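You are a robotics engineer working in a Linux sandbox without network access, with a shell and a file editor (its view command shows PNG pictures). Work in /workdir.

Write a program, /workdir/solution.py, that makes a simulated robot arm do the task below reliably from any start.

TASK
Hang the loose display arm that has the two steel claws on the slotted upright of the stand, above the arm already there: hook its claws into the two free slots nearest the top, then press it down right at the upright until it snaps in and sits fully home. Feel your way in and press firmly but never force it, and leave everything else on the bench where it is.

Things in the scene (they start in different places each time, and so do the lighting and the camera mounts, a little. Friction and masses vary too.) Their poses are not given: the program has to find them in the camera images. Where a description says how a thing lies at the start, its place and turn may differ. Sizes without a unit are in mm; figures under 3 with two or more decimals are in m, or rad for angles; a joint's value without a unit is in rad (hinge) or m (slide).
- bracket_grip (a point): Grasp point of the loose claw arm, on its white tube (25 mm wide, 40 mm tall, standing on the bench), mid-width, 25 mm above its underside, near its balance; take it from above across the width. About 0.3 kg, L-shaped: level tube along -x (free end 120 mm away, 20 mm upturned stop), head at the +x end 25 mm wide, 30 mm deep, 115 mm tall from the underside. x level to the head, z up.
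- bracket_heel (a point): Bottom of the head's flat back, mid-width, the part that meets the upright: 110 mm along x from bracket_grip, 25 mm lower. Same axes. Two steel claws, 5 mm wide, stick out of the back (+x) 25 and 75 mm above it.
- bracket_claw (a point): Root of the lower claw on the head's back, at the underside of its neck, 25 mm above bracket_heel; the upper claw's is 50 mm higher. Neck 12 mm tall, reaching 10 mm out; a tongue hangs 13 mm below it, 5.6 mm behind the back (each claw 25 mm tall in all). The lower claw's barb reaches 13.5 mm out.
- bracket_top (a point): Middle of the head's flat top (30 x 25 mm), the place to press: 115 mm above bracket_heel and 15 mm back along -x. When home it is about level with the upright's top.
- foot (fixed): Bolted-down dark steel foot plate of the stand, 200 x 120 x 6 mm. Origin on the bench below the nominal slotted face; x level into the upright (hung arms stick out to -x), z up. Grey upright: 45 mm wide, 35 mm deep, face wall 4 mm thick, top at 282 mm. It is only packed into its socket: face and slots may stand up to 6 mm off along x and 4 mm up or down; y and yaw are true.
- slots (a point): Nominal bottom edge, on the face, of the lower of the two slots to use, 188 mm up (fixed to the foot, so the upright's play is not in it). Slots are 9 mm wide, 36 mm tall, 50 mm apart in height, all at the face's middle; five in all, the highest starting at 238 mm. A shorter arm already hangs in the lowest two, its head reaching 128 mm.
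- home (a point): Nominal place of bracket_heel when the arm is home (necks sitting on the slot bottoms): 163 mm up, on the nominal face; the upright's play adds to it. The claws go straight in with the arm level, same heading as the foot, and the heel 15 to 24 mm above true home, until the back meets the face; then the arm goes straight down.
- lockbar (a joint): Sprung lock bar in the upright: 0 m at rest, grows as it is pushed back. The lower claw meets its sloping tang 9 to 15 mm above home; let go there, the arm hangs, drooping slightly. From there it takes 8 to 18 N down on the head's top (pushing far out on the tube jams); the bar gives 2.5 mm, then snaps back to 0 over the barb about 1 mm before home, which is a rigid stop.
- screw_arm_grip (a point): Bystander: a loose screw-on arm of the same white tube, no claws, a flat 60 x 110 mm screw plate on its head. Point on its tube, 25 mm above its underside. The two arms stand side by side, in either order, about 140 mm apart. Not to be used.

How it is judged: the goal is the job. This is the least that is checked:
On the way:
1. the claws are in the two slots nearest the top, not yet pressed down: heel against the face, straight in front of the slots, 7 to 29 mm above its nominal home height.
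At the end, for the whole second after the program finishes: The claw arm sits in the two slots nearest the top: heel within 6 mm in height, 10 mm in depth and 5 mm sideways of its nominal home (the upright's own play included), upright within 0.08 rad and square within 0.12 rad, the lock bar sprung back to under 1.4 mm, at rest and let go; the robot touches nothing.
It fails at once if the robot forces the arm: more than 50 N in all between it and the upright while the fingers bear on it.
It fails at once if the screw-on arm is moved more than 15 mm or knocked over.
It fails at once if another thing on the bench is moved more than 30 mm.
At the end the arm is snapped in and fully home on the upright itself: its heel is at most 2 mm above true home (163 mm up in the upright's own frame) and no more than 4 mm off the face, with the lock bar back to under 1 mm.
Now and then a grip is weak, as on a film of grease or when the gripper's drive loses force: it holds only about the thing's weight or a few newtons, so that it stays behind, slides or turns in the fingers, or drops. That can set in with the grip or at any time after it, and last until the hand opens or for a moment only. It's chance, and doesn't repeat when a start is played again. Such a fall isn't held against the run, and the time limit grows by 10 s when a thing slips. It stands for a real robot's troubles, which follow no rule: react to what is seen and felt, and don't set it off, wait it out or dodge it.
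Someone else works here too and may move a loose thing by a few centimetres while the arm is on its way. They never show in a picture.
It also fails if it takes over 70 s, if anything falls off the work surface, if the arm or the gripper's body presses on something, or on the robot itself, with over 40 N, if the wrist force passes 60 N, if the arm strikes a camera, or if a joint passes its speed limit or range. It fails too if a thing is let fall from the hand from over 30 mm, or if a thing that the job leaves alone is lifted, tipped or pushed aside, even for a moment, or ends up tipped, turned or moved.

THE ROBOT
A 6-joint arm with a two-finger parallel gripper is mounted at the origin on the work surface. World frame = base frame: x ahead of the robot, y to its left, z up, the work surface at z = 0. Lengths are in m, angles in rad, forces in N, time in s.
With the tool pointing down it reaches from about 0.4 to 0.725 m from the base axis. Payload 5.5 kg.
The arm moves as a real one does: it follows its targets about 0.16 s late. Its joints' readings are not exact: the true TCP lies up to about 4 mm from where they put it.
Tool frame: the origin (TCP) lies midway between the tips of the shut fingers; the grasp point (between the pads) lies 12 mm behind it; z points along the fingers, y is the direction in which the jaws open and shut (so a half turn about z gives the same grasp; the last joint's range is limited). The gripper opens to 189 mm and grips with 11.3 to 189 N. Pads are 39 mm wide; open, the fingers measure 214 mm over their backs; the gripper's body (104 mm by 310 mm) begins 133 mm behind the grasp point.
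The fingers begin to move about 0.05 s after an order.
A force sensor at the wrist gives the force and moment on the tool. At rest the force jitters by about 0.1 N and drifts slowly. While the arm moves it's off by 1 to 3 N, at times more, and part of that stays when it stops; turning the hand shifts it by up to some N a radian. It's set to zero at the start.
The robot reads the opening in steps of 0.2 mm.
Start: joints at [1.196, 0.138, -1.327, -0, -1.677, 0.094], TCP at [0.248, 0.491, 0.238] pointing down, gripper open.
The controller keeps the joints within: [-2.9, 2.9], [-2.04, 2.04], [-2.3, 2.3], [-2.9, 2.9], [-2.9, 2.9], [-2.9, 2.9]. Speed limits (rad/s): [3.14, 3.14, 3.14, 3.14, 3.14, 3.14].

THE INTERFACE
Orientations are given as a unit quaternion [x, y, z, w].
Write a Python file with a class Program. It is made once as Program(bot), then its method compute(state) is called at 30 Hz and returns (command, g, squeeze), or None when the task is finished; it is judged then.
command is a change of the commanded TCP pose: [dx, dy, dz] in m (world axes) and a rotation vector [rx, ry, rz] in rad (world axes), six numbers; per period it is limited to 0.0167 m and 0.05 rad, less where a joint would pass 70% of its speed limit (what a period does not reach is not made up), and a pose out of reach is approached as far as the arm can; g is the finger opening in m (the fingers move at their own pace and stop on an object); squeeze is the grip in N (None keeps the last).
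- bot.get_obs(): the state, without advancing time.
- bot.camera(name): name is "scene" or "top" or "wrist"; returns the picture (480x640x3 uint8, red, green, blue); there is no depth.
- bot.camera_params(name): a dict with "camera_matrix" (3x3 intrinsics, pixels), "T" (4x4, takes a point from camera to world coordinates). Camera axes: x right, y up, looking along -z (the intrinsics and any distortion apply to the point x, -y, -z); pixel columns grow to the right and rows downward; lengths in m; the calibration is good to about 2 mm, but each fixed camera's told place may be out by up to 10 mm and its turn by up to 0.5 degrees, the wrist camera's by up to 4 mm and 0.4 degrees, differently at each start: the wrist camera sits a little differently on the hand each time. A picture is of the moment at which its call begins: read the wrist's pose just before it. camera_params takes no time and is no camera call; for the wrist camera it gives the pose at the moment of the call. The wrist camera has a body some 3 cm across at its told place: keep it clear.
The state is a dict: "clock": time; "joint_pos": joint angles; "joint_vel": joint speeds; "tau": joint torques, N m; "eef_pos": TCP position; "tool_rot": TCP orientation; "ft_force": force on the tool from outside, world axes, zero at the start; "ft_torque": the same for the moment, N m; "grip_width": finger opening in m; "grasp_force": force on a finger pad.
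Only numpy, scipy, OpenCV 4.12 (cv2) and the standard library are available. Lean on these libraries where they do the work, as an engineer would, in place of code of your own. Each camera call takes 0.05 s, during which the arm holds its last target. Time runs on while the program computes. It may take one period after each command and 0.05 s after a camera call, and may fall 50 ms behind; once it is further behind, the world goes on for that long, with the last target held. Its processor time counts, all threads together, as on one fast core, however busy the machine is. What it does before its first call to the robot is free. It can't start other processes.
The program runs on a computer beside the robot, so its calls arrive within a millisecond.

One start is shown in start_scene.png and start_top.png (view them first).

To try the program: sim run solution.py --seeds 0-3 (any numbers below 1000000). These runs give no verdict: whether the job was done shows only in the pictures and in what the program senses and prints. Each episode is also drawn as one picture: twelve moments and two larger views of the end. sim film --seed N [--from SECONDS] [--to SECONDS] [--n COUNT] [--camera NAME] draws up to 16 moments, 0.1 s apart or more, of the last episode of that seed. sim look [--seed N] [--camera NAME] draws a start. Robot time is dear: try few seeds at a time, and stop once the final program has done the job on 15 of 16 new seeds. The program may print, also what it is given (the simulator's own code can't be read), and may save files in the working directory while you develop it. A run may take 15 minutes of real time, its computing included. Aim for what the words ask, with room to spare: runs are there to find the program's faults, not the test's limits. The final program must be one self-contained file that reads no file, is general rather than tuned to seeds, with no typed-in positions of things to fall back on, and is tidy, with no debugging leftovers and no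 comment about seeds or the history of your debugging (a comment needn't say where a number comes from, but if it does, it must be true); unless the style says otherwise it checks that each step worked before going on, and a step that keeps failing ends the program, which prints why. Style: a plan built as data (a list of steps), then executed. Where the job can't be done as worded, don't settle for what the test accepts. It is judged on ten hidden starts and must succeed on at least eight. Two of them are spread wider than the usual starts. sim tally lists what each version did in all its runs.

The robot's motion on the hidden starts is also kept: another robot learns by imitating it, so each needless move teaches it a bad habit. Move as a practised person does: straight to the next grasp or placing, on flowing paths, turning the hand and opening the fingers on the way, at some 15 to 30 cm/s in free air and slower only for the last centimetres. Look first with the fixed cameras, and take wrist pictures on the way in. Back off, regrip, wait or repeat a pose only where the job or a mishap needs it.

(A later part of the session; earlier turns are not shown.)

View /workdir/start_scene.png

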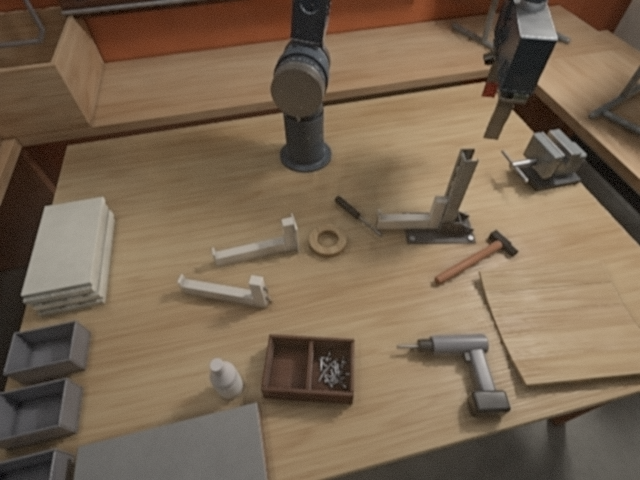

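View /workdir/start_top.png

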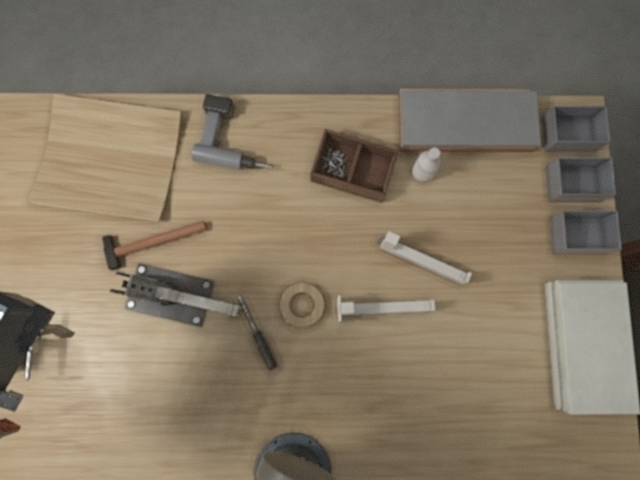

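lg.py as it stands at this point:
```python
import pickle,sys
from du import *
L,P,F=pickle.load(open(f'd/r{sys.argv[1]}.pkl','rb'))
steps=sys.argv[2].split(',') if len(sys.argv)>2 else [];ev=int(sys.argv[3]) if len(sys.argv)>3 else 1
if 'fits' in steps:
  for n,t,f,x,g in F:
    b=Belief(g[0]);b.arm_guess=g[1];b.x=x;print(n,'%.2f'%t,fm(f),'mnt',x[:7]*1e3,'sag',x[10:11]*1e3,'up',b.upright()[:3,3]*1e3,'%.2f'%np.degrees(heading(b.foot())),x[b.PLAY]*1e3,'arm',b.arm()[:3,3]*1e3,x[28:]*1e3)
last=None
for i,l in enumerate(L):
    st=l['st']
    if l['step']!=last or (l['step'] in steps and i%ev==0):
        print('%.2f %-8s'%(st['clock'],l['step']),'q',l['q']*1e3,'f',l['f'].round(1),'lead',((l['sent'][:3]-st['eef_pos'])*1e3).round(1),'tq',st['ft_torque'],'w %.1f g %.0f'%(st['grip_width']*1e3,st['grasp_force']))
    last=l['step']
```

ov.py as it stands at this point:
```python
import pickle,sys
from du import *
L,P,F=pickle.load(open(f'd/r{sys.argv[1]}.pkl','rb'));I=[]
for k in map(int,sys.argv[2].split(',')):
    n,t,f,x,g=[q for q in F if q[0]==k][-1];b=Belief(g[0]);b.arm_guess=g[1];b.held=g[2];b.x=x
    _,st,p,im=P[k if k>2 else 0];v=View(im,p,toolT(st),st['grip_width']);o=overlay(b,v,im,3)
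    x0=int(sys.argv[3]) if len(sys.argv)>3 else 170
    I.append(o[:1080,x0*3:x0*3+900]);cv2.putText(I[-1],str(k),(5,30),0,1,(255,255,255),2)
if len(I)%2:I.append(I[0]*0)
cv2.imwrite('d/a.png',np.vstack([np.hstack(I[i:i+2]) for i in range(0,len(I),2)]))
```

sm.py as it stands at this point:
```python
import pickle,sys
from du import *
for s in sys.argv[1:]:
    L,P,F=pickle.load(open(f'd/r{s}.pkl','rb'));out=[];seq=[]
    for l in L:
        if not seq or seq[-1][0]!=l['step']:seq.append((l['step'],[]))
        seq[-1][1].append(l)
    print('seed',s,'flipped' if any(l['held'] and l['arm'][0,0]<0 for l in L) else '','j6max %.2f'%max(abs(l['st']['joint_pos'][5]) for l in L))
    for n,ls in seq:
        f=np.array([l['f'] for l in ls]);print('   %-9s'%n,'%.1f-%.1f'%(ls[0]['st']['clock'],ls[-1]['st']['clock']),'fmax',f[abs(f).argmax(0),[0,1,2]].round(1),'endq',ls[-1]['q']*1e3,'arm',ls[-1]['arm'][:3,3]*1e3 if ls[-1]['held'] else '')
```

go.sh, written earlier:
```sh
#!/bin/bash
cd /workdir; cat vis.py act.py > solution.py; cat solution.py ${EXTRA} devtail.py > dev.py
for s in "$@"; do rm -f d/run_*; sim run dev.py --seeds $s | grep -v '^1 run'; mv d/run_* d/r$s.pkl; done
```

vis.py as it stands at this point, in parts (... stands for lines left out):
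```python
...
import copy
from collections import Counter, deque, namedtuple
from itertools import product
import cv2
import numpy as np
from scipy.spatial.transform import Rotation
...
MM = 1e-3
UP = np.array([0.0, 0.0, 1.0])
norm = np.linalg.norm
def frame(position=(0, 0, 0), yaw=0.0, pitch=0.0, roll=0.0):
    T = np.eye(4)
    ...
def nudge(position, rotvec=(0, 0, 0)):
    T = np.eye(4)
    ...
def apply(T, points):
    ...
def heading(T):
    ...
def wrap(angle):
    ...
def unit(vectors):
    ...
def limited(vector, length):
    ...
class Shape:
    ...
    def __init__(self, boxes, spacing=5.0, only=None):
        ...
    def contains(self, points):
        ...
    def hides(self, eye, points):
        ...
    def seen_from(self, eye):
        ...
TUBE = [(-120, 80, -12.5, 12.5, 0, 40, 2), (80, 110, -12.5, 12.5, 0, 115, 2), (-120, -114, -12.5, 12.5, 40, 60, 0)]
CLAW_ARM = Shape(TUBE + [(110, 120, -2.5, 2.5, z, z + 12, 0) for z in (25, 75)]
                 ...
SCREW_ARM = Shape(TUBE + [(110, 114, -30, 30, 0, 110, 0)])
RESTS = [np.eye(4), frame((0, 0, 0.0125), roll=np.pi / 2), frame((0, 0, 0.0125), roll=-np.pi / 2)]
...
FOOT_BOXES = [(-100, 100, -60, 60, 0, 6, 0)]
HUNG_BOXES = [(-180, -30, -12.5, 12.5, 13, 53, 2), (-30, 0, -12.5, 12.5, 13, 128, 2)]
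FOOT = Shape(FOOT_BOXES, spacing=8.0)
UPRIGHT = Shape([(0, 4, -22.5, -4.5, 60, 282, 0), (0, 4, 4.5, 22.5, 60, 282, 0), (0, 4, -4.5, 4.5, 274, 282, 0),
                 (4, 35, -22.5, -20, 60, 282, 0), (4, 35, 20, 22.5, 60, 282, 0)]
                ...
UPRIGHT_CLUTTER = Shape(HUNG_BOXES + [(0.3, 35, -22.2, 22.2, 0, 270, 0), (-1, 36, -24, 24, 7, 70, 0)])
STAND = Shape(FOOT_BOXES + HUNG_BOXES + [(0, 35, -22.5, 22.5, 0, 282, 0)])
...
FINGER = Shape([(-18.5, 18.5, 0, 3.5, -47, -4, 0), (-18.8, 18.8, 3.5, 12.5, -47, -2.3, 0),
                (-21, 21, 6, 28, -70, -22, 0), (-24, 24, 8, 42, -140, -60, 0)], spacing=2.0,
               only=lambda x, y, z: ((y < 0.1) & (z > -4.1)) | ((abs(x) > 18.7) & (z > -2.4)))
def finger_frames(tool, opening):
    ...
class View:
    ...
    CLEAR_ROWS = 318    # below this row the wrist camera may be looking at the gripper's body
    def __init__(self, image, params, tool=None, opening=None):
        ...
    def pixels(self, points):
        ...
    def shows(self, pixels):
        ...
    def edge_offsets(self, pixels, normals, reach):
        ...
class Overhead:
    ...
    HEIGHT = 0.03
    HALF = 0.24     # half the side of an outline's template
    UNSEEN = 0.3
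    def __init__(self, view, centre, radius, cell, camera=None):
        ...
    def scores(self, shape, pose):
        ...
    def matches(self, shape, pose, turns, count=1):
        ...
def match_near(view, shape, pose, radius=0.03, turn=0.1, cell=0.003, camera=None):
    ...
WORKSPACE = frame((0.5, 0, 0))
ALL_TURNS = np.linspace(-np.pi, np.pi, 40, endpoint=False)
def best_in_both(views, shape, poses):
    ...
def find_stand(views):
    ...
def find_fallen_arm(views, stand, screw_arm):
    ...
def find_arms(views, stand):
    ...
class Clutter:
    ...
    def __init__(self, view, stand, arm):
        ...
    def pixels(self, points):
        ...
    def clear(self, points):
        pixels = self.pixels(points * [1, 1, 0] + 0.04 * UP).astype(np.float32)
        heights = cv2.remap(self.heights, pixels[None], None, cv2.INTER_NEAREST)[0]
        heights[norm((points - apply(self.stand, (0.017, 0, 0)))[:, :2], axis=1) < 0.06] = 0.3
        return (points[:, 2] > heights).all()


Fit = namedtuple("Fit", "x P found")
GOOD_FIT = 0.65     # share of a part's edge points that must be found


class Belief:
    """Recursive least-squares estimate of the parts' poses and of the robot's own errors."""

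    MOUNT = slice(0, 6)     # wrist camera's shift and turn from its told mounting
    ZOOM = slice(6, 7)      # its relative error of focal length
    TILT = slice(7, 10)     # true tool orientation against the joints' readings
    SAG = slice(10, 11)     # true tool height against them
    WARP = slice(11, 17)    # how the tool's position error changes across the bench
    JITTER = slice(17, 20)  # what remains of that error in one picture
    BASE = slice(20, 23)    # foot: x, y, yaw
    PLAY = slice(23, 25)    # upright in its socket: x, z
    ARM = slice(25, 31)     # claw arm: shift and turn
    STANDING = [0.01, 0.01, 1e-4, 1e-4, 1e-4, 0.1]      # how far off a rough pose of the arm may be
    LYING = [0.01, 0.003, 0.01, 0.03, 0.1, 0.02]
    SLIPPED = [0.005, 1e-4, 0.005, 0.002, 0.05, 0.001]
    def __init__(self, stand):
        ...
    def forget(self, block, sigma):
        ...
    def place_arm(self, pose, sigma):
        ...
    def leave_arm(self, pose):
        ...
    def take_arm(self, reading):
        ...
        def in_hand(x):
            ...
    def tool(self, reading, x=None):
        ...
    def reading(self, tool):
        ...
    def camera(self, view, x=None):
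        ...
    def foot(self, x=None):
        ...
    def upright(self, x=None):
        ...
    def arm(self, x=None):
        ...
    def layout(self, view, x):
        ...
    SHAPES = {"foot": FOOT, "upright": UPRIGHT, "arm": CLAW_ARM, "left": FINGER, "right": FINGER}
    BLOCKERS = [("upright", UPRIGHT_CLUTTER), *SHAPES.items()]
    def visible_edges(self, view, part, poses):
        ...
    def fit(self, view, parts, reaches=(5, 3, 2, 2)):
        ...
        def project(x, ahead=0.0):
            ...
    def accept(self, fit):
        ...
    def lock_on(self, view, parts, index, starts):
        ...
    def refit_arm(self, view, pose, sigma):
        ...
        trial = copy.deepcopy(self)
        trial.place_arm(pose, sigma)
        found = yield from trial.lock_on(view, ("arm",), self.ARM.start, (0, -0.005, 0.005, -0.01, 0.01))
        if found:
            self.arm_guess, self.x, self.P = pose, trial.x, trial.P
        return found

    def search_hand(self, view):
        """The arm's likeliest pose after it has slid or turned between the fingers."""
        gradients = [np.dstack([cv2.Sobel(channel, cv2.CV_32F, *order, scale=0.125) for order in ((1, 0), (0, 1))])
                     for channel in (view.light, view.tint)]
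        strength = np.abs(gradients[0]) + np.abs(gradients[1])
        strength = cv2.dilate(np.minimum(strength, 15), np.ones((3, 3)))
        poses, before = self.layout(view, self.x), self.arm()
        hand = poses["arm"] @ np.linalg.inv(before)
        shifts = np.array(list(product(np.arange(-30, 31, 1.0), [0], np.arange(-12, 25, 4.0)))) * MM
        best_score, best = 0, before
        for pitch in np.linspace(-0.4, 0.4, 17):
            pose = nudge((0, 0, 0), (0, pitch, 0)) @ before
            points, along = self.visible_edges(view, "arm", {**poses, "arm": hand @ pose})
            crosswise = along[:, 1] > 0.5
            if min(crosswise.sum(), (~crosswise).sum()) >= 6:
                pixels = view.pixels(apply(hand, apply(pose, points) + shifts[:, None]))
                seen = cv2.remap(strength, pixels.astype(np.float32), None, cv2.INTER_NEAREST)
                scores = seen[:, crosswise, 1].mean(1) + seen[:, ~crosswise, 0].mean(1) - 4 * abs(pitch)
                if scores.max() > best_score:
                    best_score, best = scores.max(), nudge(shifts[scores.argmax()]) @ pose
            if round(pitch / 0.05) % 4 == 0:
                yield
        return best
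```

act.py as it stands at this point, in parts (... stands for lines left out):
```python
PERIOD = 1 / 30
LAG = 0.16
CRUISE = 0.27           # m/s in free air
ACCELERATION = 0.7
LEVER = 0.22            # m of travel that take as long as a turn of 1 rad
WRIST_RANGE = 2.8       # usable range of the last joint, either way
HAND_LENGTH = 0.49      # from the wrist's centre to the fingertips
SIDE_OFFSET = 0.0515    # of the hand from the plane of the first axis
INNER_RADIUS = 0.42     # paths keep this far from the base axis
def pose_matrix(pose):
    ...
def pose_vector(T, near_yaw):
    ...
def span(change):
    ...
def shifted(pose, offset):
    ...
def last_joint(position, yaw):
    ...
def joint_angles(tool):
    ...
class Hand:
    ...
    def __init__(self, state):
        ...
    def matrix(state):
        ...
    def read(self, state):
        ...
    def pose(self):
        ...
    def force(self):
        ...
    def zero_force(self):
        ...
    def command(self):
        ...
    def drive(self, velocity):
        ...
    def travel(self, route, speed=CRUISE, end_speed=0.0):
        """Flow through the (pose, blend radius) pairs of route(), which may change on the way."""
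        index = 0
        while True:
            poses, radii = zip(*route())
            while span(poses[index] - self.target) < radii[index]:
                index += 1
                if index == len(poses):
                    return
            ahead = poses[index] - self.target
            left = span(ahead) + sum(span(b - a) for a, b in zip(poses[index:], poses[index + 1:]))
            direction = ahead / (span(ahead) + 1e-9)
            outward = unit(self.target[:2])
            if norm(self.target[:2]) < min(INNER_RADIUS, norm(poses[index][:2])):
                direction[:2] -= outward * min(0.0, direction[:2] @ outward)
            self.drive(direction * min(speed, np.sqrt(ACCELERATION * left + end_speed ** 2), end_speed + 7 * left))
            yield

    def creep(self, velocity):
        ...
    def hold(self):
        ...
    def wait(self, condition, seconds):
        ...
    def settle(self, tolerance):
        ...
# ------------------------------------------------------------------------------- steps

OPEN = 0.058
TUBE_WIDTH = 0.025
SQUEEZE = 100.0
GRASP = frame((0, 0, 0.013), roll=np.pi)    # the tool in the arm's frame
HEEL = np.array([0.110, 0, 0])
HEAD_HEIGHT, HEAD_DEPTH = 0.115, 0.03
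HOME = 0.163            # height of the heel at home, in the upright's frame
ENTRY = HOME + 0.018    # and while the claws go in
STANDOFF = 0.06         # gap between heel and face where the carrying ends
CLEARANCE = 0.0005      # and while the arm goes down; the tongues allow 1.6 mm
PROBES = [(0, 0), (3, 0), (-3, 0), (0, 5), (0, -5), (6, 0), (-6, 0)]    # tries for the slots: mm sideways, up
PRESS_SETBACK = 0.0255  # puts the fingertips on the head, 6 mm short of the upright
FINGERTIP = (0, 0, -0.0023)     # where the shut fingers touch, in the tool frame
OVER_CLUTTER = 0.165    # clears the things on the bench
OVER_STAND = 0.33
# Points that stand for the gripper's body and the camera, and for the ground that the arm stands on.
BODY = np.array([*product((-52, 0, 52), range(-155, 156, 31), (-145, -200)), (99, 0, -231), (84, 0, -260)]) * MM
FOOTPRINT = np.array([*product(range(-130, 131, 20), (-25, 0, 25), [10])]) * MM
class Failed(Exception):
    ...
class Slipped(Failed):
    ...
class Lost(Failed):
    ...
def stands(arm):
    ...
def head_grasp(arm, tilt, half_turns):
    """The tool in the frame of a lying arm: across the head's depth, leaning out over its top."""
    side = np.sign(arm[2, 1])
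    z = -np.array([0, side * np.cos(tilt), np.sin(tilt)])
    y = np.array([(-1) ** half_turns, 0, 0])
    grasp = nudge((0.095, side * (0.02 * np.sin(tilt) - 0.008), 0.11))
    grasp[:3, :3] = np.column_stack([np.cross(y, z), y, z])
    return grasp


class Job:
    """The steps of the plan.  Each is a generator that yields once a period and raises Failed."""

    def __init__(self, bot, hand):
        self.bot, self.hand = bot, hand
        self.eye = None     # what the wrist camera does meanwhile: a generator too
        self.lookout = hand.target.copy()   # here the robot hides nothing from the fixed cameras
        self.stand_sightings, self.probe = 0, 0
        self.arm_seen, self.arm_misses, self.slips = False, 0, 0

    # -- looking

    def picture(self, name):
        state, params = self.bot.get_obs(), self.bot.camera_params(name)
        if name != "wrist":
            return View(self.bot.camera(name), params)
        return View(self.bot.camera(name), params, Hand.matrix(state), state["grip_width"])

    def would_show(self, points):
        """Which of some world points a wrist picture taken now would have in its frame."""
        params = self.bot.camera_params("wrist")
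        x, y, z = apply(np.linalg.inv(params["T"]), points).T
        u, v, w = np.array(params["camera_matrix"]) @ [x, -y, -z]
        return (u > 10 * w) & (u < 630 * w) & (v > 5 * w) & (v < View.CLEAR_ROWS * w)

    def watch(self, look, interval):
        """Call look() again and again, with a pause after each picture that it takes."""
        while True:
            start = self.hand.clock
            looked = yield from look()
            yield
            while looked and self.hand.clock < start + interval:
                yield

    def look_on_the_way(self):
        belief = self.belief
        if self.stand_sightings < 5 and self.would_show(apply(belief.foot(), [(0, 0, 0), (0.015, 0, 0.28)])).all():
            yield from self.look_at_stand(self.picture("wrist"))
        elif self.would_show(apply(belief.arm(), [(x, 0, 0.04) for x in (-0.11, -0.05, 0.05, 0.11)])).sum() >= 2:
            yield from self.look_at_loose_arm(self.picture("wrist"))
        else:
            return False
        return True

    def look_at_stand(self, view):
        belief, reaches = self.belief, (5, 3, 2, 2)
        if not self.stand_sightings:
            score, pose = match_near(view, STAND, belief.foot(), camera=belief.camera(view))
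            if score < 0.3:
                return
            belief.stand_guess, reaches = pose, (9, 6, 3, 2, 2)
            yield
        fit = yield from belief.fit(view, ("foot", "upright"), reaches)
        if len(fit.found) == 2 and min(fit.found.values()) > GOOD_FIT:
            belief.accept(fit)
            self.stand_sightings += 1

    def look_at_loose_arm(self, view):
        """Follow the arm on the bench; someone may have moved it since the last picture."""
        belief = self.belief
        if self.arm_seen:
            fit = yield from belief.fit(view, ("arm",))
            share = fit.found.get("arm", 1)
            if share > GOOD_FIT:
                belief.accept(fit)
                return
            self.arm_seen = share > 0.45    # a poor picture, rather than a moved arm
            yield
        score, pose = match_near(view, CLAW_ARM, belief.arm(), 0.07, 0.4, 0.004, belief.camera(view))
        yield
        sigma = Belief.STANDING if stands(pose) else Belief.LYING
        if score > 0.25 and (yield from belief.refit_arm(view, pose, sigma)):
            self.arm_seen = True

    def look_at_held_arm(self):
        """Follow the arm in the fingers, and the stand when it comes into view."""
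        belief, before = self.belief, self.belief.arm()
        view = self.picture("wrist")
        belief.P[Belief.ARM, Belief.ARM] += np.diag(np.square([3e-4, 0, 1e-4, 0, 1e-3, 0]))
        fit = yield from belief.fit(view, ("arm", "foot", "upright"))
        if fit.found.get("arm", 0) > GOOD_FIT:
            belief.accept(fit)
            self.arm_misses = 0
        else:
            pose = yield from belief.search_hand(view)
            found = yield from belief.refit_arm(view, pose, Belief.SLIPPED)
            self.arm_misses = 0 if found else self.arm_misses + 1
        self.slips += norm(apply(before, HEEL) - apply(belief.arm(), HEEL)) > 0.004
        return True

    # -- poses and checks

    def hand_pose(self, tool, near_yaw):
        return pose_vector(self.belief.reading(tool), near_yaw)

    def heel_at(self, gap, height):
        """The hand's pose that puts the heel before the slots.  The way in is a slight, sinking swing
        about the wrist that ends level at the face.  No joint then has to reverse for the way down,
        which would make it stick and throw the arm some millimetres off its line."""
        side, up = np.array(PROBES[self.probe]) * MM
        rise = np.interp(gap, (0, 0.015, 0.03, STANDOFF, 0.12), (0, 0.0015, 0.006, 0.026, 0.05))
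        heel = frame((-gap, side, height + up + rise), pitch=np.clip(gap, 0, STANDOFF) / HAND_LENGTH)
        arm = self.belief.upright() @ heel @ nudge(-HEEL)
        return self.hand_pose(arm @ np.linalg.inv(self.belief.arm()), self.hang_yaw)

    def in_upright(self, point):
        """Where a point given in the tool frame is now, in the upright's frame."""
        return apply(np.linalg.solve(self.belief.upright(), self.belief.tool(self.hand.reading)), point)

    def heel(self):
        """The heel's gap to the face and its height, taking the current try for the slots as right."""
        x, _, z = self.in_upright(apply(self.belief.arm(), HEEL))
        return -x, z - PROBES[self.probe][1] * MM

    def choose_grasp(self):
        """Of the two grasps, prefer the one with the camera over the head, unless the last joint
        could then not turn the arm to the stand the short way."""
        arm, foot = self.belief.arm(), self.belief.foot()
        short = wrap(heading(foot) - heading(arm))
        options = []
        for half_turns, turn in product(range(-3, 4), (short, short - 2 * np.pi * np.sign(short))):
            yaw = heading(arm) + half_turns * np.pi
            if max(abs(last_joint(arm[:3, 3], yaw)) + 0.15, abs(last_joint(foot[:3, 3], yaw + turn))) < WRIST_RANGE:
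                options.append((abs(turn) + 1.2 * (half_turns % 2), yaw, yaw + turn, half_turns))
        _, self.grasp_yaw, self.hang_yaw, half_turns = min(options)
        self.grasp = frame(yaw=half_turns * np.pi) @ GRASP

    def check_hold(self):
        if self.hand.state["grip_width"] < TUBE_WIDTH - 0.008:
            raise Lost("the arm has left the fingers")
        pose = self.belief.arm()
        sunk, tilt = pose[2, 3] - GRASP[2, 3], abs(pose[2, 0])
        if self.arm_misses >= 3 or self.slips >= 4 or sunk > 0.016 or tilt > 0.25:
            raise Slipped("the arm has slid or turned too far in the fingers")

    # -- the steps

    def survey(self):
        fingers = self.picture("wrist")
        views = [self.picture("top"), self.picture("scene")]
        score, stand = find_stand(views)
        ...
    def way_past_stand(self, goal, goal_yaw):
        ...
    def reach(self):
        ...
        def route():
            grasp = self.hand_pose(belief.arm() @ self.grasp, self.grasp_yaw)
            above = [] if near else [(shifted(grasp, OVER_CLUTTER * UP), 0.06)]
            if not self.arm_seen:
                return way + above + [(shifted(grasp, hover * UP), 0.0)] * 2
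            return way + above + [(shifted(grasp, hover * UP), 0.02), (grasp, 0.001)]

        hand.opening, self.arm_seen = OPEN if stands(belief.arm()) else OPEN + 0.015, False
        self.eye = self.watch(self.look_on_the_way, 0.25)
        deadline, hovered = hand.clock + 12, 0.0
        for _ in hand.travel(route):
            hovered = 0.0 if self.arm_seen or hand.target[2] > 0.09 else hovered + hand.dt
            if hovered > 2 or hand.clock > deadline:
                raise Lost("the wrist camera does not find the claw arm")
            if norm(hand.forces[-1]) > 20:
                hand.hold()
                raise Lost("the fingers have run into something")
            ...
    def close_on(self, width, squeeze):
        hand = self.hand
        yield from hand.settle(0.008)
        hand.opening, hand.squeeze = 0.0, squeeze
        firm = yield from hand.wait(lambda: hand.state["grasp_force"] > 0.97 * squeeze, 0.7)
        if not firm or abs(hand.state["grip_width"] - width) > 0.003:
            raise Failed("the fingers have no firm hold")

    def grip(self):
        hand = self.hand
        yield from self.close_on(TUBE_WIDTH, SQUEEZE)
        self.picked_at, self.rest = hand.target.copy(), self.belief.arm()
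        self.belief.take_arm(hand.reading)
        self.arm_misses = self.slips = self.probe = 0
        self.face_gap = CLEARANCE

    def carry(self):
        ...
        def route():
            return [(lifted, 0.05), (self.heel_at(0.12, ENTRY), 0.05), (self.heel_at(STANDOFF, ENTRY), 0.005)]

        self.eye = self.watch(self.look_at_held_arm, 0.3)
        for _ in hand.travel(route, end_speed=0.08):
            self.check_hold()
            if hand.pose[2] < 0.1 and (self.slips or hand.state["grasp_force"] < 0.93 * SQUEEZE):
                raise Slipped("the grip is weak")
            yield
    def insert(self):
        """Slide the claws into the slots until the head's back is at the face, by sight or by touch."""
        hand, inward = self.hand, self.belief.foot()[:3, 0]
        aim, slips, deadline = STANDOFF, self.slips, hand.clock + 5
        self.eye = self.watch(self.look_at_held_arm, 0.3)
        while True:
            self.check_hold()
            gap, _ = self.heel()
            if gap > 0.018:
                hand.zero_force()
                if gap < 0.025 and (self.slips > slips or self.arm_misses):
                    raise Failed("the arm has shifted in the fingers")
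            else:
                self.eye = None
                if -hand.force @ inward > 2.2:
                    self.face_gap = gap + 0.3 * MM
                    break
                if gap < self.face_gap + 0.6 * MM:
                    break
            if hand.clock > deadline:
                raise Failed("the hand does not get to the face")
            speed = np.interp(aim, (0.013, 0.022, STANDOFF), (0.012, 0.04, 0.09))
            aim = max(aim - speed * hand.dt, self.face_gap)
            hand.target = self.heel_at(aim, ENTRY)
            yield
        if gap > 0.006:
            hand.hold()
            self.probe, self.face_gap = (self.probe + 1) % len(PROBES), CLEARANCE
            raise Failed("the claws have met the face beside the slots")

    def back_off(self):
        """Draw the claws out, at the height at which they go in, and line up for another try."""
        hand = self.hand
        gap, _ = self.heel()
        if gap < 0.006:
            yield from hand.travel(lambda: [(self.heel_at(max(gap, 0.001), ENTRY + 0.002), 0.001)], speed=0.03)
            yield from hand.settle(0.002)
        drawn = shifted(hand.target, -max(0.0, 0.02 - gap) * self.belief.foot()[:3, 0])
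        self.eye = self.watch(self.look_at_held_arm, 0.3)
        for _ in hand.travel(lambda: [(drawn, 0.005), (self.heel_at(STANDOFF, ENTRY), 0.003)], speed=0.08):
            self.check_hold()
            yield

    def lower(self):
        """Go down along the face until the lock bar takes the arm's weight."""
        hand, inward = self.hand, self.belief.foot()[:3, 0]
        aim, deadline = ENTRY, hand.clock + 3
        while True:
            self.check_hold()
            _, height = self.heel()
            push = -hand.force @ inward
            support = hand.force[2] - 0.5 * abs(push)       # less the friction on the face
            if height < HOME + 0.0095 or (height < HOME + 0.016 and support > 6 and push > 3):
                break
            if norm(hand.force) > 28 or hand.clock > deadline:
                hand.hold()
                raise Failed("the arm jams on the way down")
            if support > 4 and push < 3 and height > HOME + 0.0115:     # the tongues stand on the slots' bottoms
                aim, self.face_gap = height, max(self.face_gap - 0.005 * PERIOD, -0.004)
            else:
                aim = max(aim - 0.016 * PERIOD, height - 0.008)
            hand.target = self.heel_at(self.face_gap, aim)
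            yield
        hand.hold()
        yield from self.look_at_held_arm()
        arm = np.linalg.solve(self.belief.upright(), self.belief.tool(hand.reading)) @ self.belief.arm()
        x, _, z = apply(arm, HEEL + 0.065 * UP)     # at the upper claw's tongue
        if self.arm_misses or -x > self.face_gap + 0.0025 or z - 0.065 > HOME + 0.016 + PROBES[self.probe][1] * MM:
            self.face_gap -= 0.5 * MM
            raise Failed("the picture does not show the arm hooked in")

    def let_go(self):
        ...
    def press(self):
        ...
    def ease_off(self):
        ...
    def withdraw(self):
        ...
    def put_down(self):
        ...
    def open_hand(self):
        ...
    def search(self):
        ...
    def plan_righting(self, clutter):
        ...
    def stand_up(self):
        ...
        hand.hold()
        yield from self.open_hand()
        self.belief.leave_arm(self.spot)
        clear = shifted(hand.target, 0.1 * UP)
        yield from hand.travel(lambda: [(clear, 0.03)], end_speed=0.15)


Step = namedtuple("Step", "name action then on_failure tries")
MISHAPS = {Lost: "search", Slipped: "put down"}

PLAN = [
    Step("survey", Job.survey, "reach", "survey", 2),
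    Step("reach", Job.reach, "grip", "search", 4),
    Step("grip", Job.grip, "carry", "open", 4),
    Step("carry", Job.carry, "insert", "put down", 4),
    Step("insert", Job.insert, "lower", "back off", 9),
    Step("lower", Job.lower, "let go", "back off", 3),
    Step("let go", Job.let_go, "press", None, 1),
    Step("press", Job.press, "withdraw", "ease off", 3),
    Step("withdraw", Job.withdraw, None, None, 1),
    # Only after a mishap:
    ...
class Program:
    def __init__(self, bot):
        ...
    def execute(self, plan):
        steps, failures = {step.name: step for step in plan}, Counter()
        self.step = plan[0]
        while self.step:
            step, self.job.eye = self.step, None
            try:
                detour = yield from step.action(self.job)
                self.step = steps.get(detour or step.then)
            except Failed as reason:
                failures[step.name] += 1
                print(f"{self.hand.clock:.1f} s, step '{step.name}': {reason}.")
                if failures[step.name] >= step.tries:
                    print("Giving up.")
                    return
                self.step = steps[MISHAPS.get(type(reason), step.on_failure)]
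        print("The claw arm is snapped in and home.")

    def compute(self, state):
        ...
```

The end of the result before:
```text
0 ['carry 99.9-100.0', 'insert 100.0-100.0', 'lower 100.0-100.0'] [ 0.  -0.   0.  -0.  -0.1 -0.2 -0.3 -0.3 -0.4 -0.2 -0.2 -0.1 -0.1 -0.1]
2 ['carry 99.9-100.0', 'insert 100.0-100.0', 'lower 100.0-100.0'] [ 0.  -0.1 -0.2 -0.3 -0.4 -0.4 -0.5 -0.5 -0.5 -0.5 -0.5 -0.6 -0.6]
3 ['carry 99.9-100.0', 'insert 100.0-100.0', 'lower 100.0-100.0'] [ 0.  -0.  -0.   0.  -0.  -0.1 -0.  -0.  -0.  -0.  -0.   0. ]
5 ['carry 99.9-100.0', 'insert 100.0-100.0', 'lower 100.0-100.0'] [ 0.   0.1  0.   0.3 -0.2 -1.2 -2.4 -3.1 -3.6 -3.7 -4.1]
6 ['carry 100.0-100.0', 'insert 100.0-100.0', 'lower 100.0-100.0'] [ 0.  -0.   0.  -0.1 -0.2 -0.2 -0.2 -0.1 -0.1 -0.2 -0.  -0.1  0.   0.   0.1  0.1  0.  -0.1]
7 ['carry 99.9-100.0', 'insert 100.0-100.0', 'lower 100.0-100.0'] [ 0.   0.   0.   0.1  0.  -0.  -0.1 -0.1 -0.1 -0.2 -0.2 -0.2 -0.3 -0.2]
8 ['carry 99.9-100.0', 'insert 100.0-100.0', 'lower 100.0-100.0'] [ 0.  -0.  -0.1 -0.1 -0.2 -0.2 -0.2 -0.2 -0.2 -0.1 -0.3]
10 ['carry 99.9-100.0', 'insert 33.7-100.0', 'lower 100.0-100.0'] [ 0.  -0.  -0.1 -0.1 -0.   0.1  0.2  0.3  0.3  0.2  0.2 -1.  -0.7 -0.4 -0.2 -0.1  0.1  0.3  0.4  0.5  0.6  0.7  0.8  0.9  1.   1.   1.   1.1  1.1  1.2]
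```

```bash
cd /workdir && python3 lg.py 5 fits | sed 's/mnt.*sag/sag/' | cut -c1-200 | tail -24; python3 ov.py 5 18,22,24,28
```

View /workdir/d/a.png

```text
14 4.14 {'arm': 0.78} sag [0.99] up [447.19 256.32  -1.95] 80.12 [ 5.12 -1.95] arm [ 489.36 -208.39   -0.  ] [ -0.     0.   -39.35]
15 4.39 {'arm': 0.83} sag [1.02] up [447.18 256.37  -1.94] 80.12 [ 5.11 -1.94] arm [ 489.32 -208.32   -0.  ] [ -0.    -0.   -39.98]
16 4.64 {'arm': 0.89} sag [0.94] up [447.17 256.37  -2.01] 80.12 [ 5.11 -2.01] arm [ 489.3  -208.31    0.  ] [ -0.  -0. -40.]
18 5.21 {'arm': 0.95} sag [0.79] up [444.88 258.22  -2.13] 80.20 [ 5.13 -2.13] arm [-0.26  0.01 14.38] [ 0.83 -1.4  -0.13]
19 5.53 {'arm': 0.89} sag [0.76] up [444.84 258.15  -2.18] 80.22 [ 5.14 -2.18] arm [-0.19  0.01 14.34] [ 0.89 -2.08 -0.2 ]
20 5.84 {'arm': 0.94} sag [0.74] up [444.76 258.14  -2.17] 80.22 [ 5.15 -2.17] arm [-0.22  0.01 14.26] [ 0.64 -2.64 -0.2 ]
21 6.16 {'arm': 0.89, 'foot': 1.0} sag [0.8] up [445.   259.16  -2.05] 80.25 [ 5.44 -2.05] arm [ 0.06  0.01 13.98] [-0.06 -2.28 -0.16]
22 6.47 {'arm': 0.95, 'foot': 0.97} sag [1.21] up [444.55 259.01  -2.17] 80.25 [ 5.45 -2.17] arm [-0.47 -0.   14.43] [ 0.02 -2.62 -0.15]
23 6.79 {'arm': 0.95, 'foot': 0.67} sag [1.26] up [443.85 258.31  -2.21] 80.21 [ 5.45 -2.21] arm [-1.45 -0.   14.51] [ 0.23 -3.01 -0.12]
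24 7.11 {'arm': 0.9, 'foot': 0.82} sag [0.89] up [443.05 257.39  -2.18] 80.21 [ 5.47 -2.18] arm [-2.64  0.01 14.14] [ 0.02 -2.73 -0.16]
25 7.36 {'arm': 0.87, 'foot': 0.73} sag [0.75] up [442.62 256.95  -2.11] 80.22 [ 5.47 -2.11] arm [-3.34  0.01 13.97] [-0.14 -2.58 -0.17]
26 7.67 {'arm': 0.95, 'foot': 1.0, 'upright': 0.8} sag [0.5] up [442.27 256.58  -2.08] 80.24 [ 5.37 -2.08] arm [-3.85  0.02 13.64] [-0.16 -2.71 -0.17]
27 7.99 {'arm': 0.95, 'foot': 1.0, 'upright': 0.85} sag [0.42] up [442.04 256.39  -2.13] 80.25 [ 5.33 -2.13] arm [-3.99  0.02 13.43] [-0.07 -2.75 -0.16]
28 10.21 {'arm': 0.94, 'foot': 1.0, 'upright': 0.7} sag [0.33] up [441.82 256.28  -2.11] 80.27 [ 5.34 -2.11] arm [-4.33  0.02 13.23] [ 0.14 -3.27 -0.14]
0.00 survey   q [206.43 227.74 238.03] f [0. 0. 0.] lead [0. 0. 0.] tq [-0.01 -0.   -0.  ] w 188.5 g 0
0.64 reach    q [206.43 227.74 238.03] f [-0.1 -0.1 -0. ] lead [ 1.4 -3.5  2.7] tq [-0.01 -0.   -0.  ] w 188.5 g 0
4.81 grip     q [-450.1  -121.43   20.55] f [ 0.1 -0.3 -0.9] lead [-0.3 -0.4 -4.7] tq [ 0.01 -0.03 -0.  ] w 58.0 g 0
5.09 carry    q [-370.72 -196.93    2.16] f [0.1 1.4 7.9] lead [-0.2 -0.3  0.4] tq [0.16 0.68 0.  ] w 24.7 g 100
7.24 insert   q [-88.39  -8.36 183.59] f [ 0.  -0.6  0.3] lead [ 0.4 31.5  3. ] tq [ 0.6  -0.11  0.  ] w 24.7 g 100
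9.39 lower    q [ -0.88   0.05 181.62] f [-0.3  0.3  0.1] lead [ 0.1  0.4 -1.2] tq [-0.    0.02  0.01] w 24.7 g 100
10.21 let go   q [ -0.53   0.   171.23] f [-5.9  0.1  4.7] lead [-0.   0.   1.2] tq [-1.1   0.17  0.01] w 24.7 g 100
11.28 press    q [-39.37   0.81 300.96] f [ 0.7 -0.1 -1.6] lead [ 3.1 13.4 -5.4] tq [ 0.13 -0.03  0.  ] w 3.1 g 0
12.91 withdraw q [-25.47  -0.02 275.88] f [-2.4  1.5 13.6] lead [0.  0.  1.2] tq [-0.4   0.53  0.03] w 0.5 g 7
13.41 end      q [-25.6    0.14 301.34] f [-0.1  0.3  0.2] lead [0.2 0.1 2.7] tq [-0.01  0.    0.01] w 0.5 g 0
```

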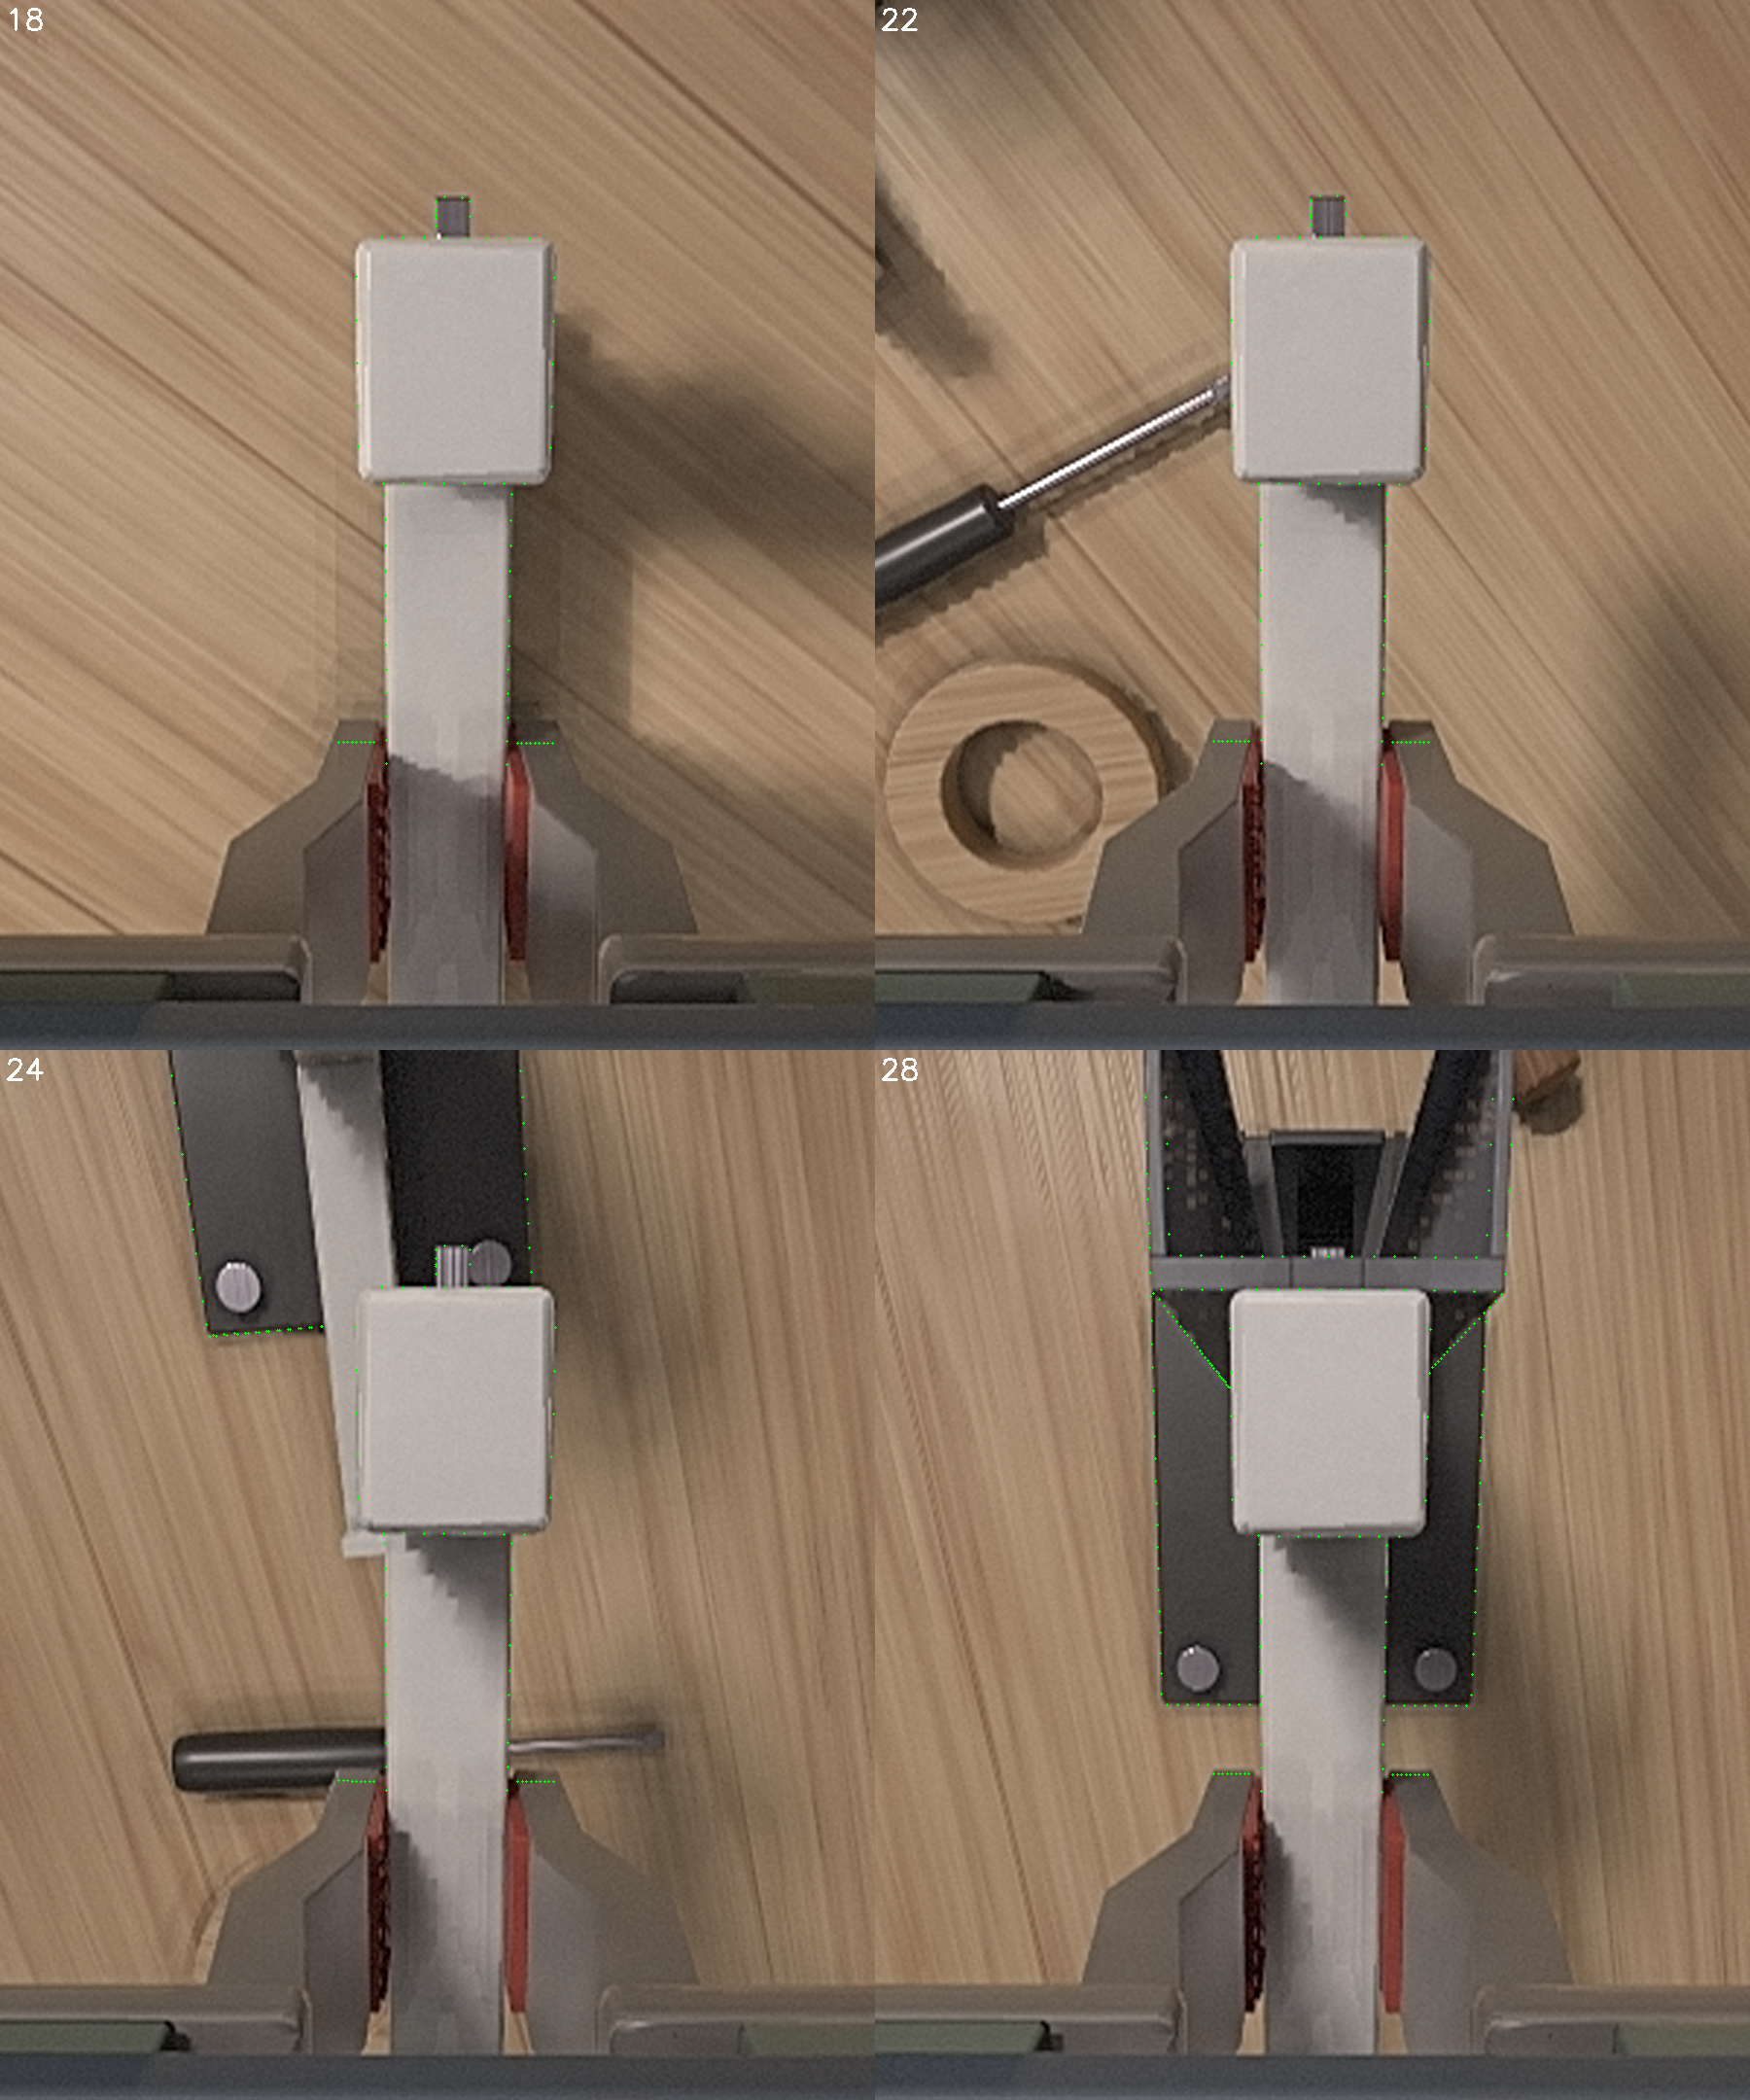

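```bash
cd /workdir && python3 - <<'E'
v=open('vis.py').read();a=open('act.py').read()
def rep(s,o,n):
    assert s.count(o)==1,o
    return s.replace(o,n)
def between(s,a_,b_,n):
    i=s.index(a_);j=s.index(b_,i) if b_ else len(s)
    return s[:i]+n+s[j:]
v=between(v,"\n    def search_hand",None,"")
v=rep(v,"GOOD_FIT = 0.65     # share of a part's edge points that must be found\n","GOOD_FIT = 0.65     # share of a part's edge points that must be found\nNO_FIT = 0.45       # with fewer than this, the part has moved\n")
a=rep(a,"share > 0.45    # a poor picture, rather than a moved arm","share > NO_FIT")
a=rep(a,"PROBES = [(0, 0), (3, 0), (-3, 0), (0, 5), (0, -5), (6, 0), (-6, 0)]","PROBES = [(0, 0), (0, 5), (3, 0), (-3, 0), (0, -5), (6, 0), (-6, 0)]")
a=rep(a,"HEAD_HEIGHT, HEAD_DEPTH = 0.115, 0.03\n","HEAD_HEIGHT, HEAD_DEPTH = 0.115, 0.03\nENDS = np.array([(0.095, 0, HEAD_HEIGHT), (-0.117, 0, 0.06)])   # the tops of the head and of the stop\n")
a=between(a,"        self.stand_sightings, self.probe = 0, 0","\n    # -- looking",'''        self.belief = self.screw_arm = None
        self.stand_sightings, self.arm_seen = 0, False
        self.grasp = self.grasp_yaw = self.hang_yaw = None      # the chosen grasp, and the hand's turn with it
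        self.spot = self.spot_yaw = None                        # where a fallen arm is to be stood up
        self.picked_at = self.rest = None                       # the hand and the arm when the fingers closed
        self.first_sight, self.slipped = None, False
        self.probe, self.face_gap = 0, CLEARANCE
''')
a=between(a,"    def look_at_held_arm","    # -- poses and checks",'''    def look_at_held_arm(self):
        """Follow the stand, and the arm in the fingers: it has slipped if it has moved in the picture."""
        belief, view = self.belief, self.picture("wrist")
        belief.P[Belief.ARM, Belief.ARM] += np.diag(np.square([3e-4, 0, 1e-4, 0, 1e-3, 0]))
        fit = yield from belief.fit(view, ("arm", "foot", "upright"))
        share = fit.found.get("arm", 0)
        self.arm_seen = share > NO_FIT
        if share > GOOD_FIT:
            belief.accept(fit)
            ends = view.pixels(apply(belief.layout(view, belief.x)["arm"], ENDS))
            if self.first_sight is None:
                self.first_sight = ends
            self.slipped |= (norm(ends - self.first_sight, axis=1)[view.shows(ends)] > 2).any()
        elif not self.arm_seen:
            self.slipped = True
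            self.arm_seen = yield from belief.refit_arm(view, belief.arm(), Belief.SLIPPED)
        return True

''')
a=between(a,"    def check_hold","    # -- the steps",'''    def feel_grip(self):
        if self.hand.state["grip_width"] < TUBE_WIDTH - 0.008:
            raise Lost("the arm has left the fingers")
        self.slipped |= self.hand.state["grasp_force"] < 0.93 * SQUEEZE

    def check_hold(self):
        self.feel_grip()
        if self.slipped:
            raise Slipped("the arm has slipped in the fingers")

''')
a=rep(a,'''        self.arm_misses = self.slips = self.probe = 0
        self.face_gap = CLEARANCE
''','''        self.first_sight, self.slipped = None, False
        self.probe, self.face_gap = 0, CLEARANCE
''')
a=rep(a,'''            if hand.pose[2] < 0.1 and (self.slips or hand.state["grasp_force"] < 0.93 * SQUEEZE):
                raise Slipped("the grip is weak")
''','')
a=between(a,"        aim, slips, deadline = STANDOFF","            if hand.clock > deadline:\n                raise Failed(\"the hand does not get",'''        aim, deadline = STANDOFF, hand.clock + 5
        self.eye, hand.velocity = self.watch(self.look_at_held_arm, 0.3), np.zeros(6)
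        while True:
            gap, _ = self.heel()
            if gap > 0.018:
                self.check_hold()
                hand.zero_force()
            else:       # once the claws are at the slots, a slipping arm is safest there
                self.feel_grip()
                self.eye = None
                if -hand.force @ inward > 2.2:
                    self.face_gap = gap + 0.3 * MM
                    break
                if gap < self.face_gap + 0.6 * MM:
                    break
''')
a=between(a,"    def back_off","    def lower",'''    def back_off(self):
        """Draw the claws out at the height at which they go in, unless they prove to be hooked."""
        hand, inward = self.hand, self.belief.foot()[:3, 0]
        gap, _ = self.heel()
        if gap < 0.006:
            for _ in hand.travel(lambda: [(self.heel_at(max(gap, 0.001), ENTRY + 0.002), 0.001)], speed=0.025):
                if hand.force[2] < -8:
                    hand.hold()
                    break
                yield
            yield from hand.settle(0.002)
            while self.heel()[0] < gap + 0.005:
                if hand.force @ inward > 8:
                    hand.hold()
                    return "let go"
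                hand.creep(-0.01 * inward)
                yield
        drawn = shifted(hand.target, -max(0.0, 0.025 - self.heel()[0]) * inward)
        self.eye = self.watch(self.look_at_held_arm, 0.3)
        for _ in hand.travel(lambda: [(drawn, 0.005), (self.heel_at(STANDOFF, ENTRY), 0.003)], speed=0.08):
            self.feel_grip()
            yield
        self.check_hold()

''')
a=rep(a,'''        while True:
            self.check_hold()
            _, height = self.heel()''','''        while True:
            self.feel_grip()
            _, height = self.heel()''')
a=rep(a,"if self.arm_misses or -x >","if not self.arm_seen or -x >")
a=between(a,"        hand = self.hand\n        way = []","        hand.hold()\n        self.belief.leave_arm(self.rest)",'''        hand, way = self.hand, []
        if norm((hand.target - self.picked_at)[:2]) > 0.03:
            way = [(shifted(self.picked_at, max(hand.target[2], ENTRY + 0.03) * UP), 0.04)]
            if self.heel()[0] < 0.1:
                way.insert(0, (self.heel_at(0.12, ENTRY), 0.04))
        low = shifted(self.picked_at, min(0.04, hand.target[2] - self.picked_at[2]) * UP)
        for _ in hand.travel(lambda: way + [(low, 0.003)], speed=0.22, end_speed=0.03):
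            self.feel_grip()
            yield
        hand.tare = np.zeros(3)
        while hand.force[2] < 10 and hand.pose[2] > self.picked_at[2] + 0.001:
            self.feel_grip()
            if hand.force[2] > 3:
                hand.squeeze = 15.0
            hand.creep(-UP * (0.04 if hand.pose[2] > 0.04 else 0.02))
            yield
''')
a=between(a,"Step = namedtuple","class Program",'''# A step that fails is followed by the next of its remedies; when they are used up the program ends.
Step = namedtuple("Step", "name action then remedies")
MISHAPS = {Lost: "search", Slipped: "put down"}     # these take the remedy's place

PLAN = [
    Step("survey", Job.survey, "reach", ["survey"]),
    Step("reach", Job.reach, "grip", 3 * ["search"]),
    Step("grip", Job.grip, "carry", 3 * ["open"]),
    Step("carry", Job.carry, "insert", 4 * ["put down"]),
    Step("insert", Job.insert, "lower", 8 * ["back off"]),
    Step("lower", Job.lower, "let go", ["back off", "take out", "back off"]),
    Step("let go", Job.let_go, "press", []),
    Step("press", Job.press, "withdraw", 2 * ["ease off"]),
    Step("withdraw", Job.withdraw, None, []),
    # Only after a mishap:
    Step("back off", Job.back_off, "insert", 3 * ["put down"]),
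    Step("take out", Job.back_off, "put down", ["put down"]),
    Step("ease off", Job.ease_off, "press", []),
    Step("put down", Job.put_down, "open", 2 * ["search"]),
    Step("open", Job.open_hand, "reach", []),
    Step("search", Job.search, "reach", ["search"]),
    Step("reach for head", Job.reach, "stand up", ["search"]),
    Step("stand up", Job.stand_up, "reach", 2 * ["search"]),
]


''')
a=rep(a,'''                failures[step.name] += 1
                print(f"{self.hand.clock:.1f} s, step '{step.name}': {reason}.")
                if failures[step.name] >= step.tries:
                    print("Giving up.")
                    return
                self.step = steps[MISHAPS.get(type(reason), step.on_failure)]
''','''                print(f"{self.hand.clock:.1f} s, step '{step.name}': {reason}.")
                if failures[step.name] == len(step.remedies):
                    print("Giving up.")
                    return
                self.step = steps[MISHAPS.get(type(reason), step.remedies[failures[step.name]])]
                failures[step.name] += 1
''')
open('vis.py','w').write(v);open('act.py','w').write(a)
E
cat > x_slip.py <<'E'

# dev only: a short opening of the fingers, as a stand-in for a grip that fails
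import os as _o
_Q=Program
class Program(_Q):
    def compute(s,st):
        r=_Q.compute(s,st)
        if r is None:return r
        s.n=getattr(s,'n',0);s.t0=getattr(s,'t0',None)
        if s.t0 is None and s.step.name==WHEN[0] and eval(WHEN[1]):s.t0=st['clock'];print('inject',s.t0)
        if s.t0 is not None and s.n<WHEN[2]:
            s.n+=1;return r[0],WHEN[3],r[2]
        return r
E
(cat x_slip.py; echo "WHEN=('carry','s.job.heel()[0]<0.16',2,0.0255)")>x.py; EXTRA=x.py ./go.sh 10; python3 sm.py 10
```

```text
seed 10: ran (20.93 s, 0.18 s of it while the program computed)
  peaks (forces smoothed over 0.04 s; joint_speed as a share of its limit): {'wrist_N': 32.41, 'joint_speed': 0.58}
  printed:
    inject 7.0
    7.1 s, step 'carry': the arm has slipped in the fingers.
    The claw arm is snapped in and home.
seed 10 drawn, picture: /workdir/pics/film_34_10.png
seed 10 flipped j6max 2.05
   survey    0.0-0.0 fmax [0. 0. 0.] endq [317.11 346.24 238.03] arm 
   reach     0.4-4.9 fmax [-4.3 -3.5  4.9] endq [-425.27  -37.23   16.69] arm 
   grip      4.9-5.1 fmax [ 4.1 -1.7 -2.1] endq [-425.26  -36.76   12.3 ] arm 
   carry     5.2-7.0 fmax [  4.8  -4.5 -11.3] endq [-144.16   14.91  213.7 ] arm [-0.13  0.07 15.27]
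   put down  7.1-10.2 fmax [  6.9  -4.2 -19.3] endq [-387.55   66.88   17.56] arm [-0.13  0.07 15.27]
   open      10.2-10.4 fmax [-2.7  8.9 38.7] endq [-426.12  -36.82   31.47] arm 
   reach     10.4-11.2 fmax [ 1.5 -1.4  3.6] endq [-425.13  -33.43   16.53] arm 
   grip      11.2-11.4 fmax [ 0.8 -0.8 -0.6] endq [-424.98  -32.96   12.13] arm 
   carry     11.4-13.5 fmax [  5.5  -4.7 -10.7] endq [-87.86   6.86 209.32] arm [ 0.1   0.05 15.07]
   insert    13.6-15.7 fmax [-3.2 -2.9 -2. ] endq [ -1.27  -0.03 181.48] arm [ 0.12  0.07 15.04]
   lower     15.7-16.4 fmax [-5.3 -0.9  4.8] endq [ -0.32  -0.03 172.21] arm [ 0.12  0.07 15.04]
   let go    16.5-17.6 fmax [-5.5 -1.3  7.7] endq [-39.54   1.63 300.33] arm 
   press     17.6-19.0 fmax [2.4 1.8 9.1] endq [-25.33   0.12 275.32] arm 
   withdraw  19.1-19.5 fmax [-2.6  2.1 13.9] endq [-25.5    0.51 298.01] arm 
   end       19.5-19.5 fmax [-0.4  0.5  0.3] endq [-25.44   0.38 299.62] arm
```

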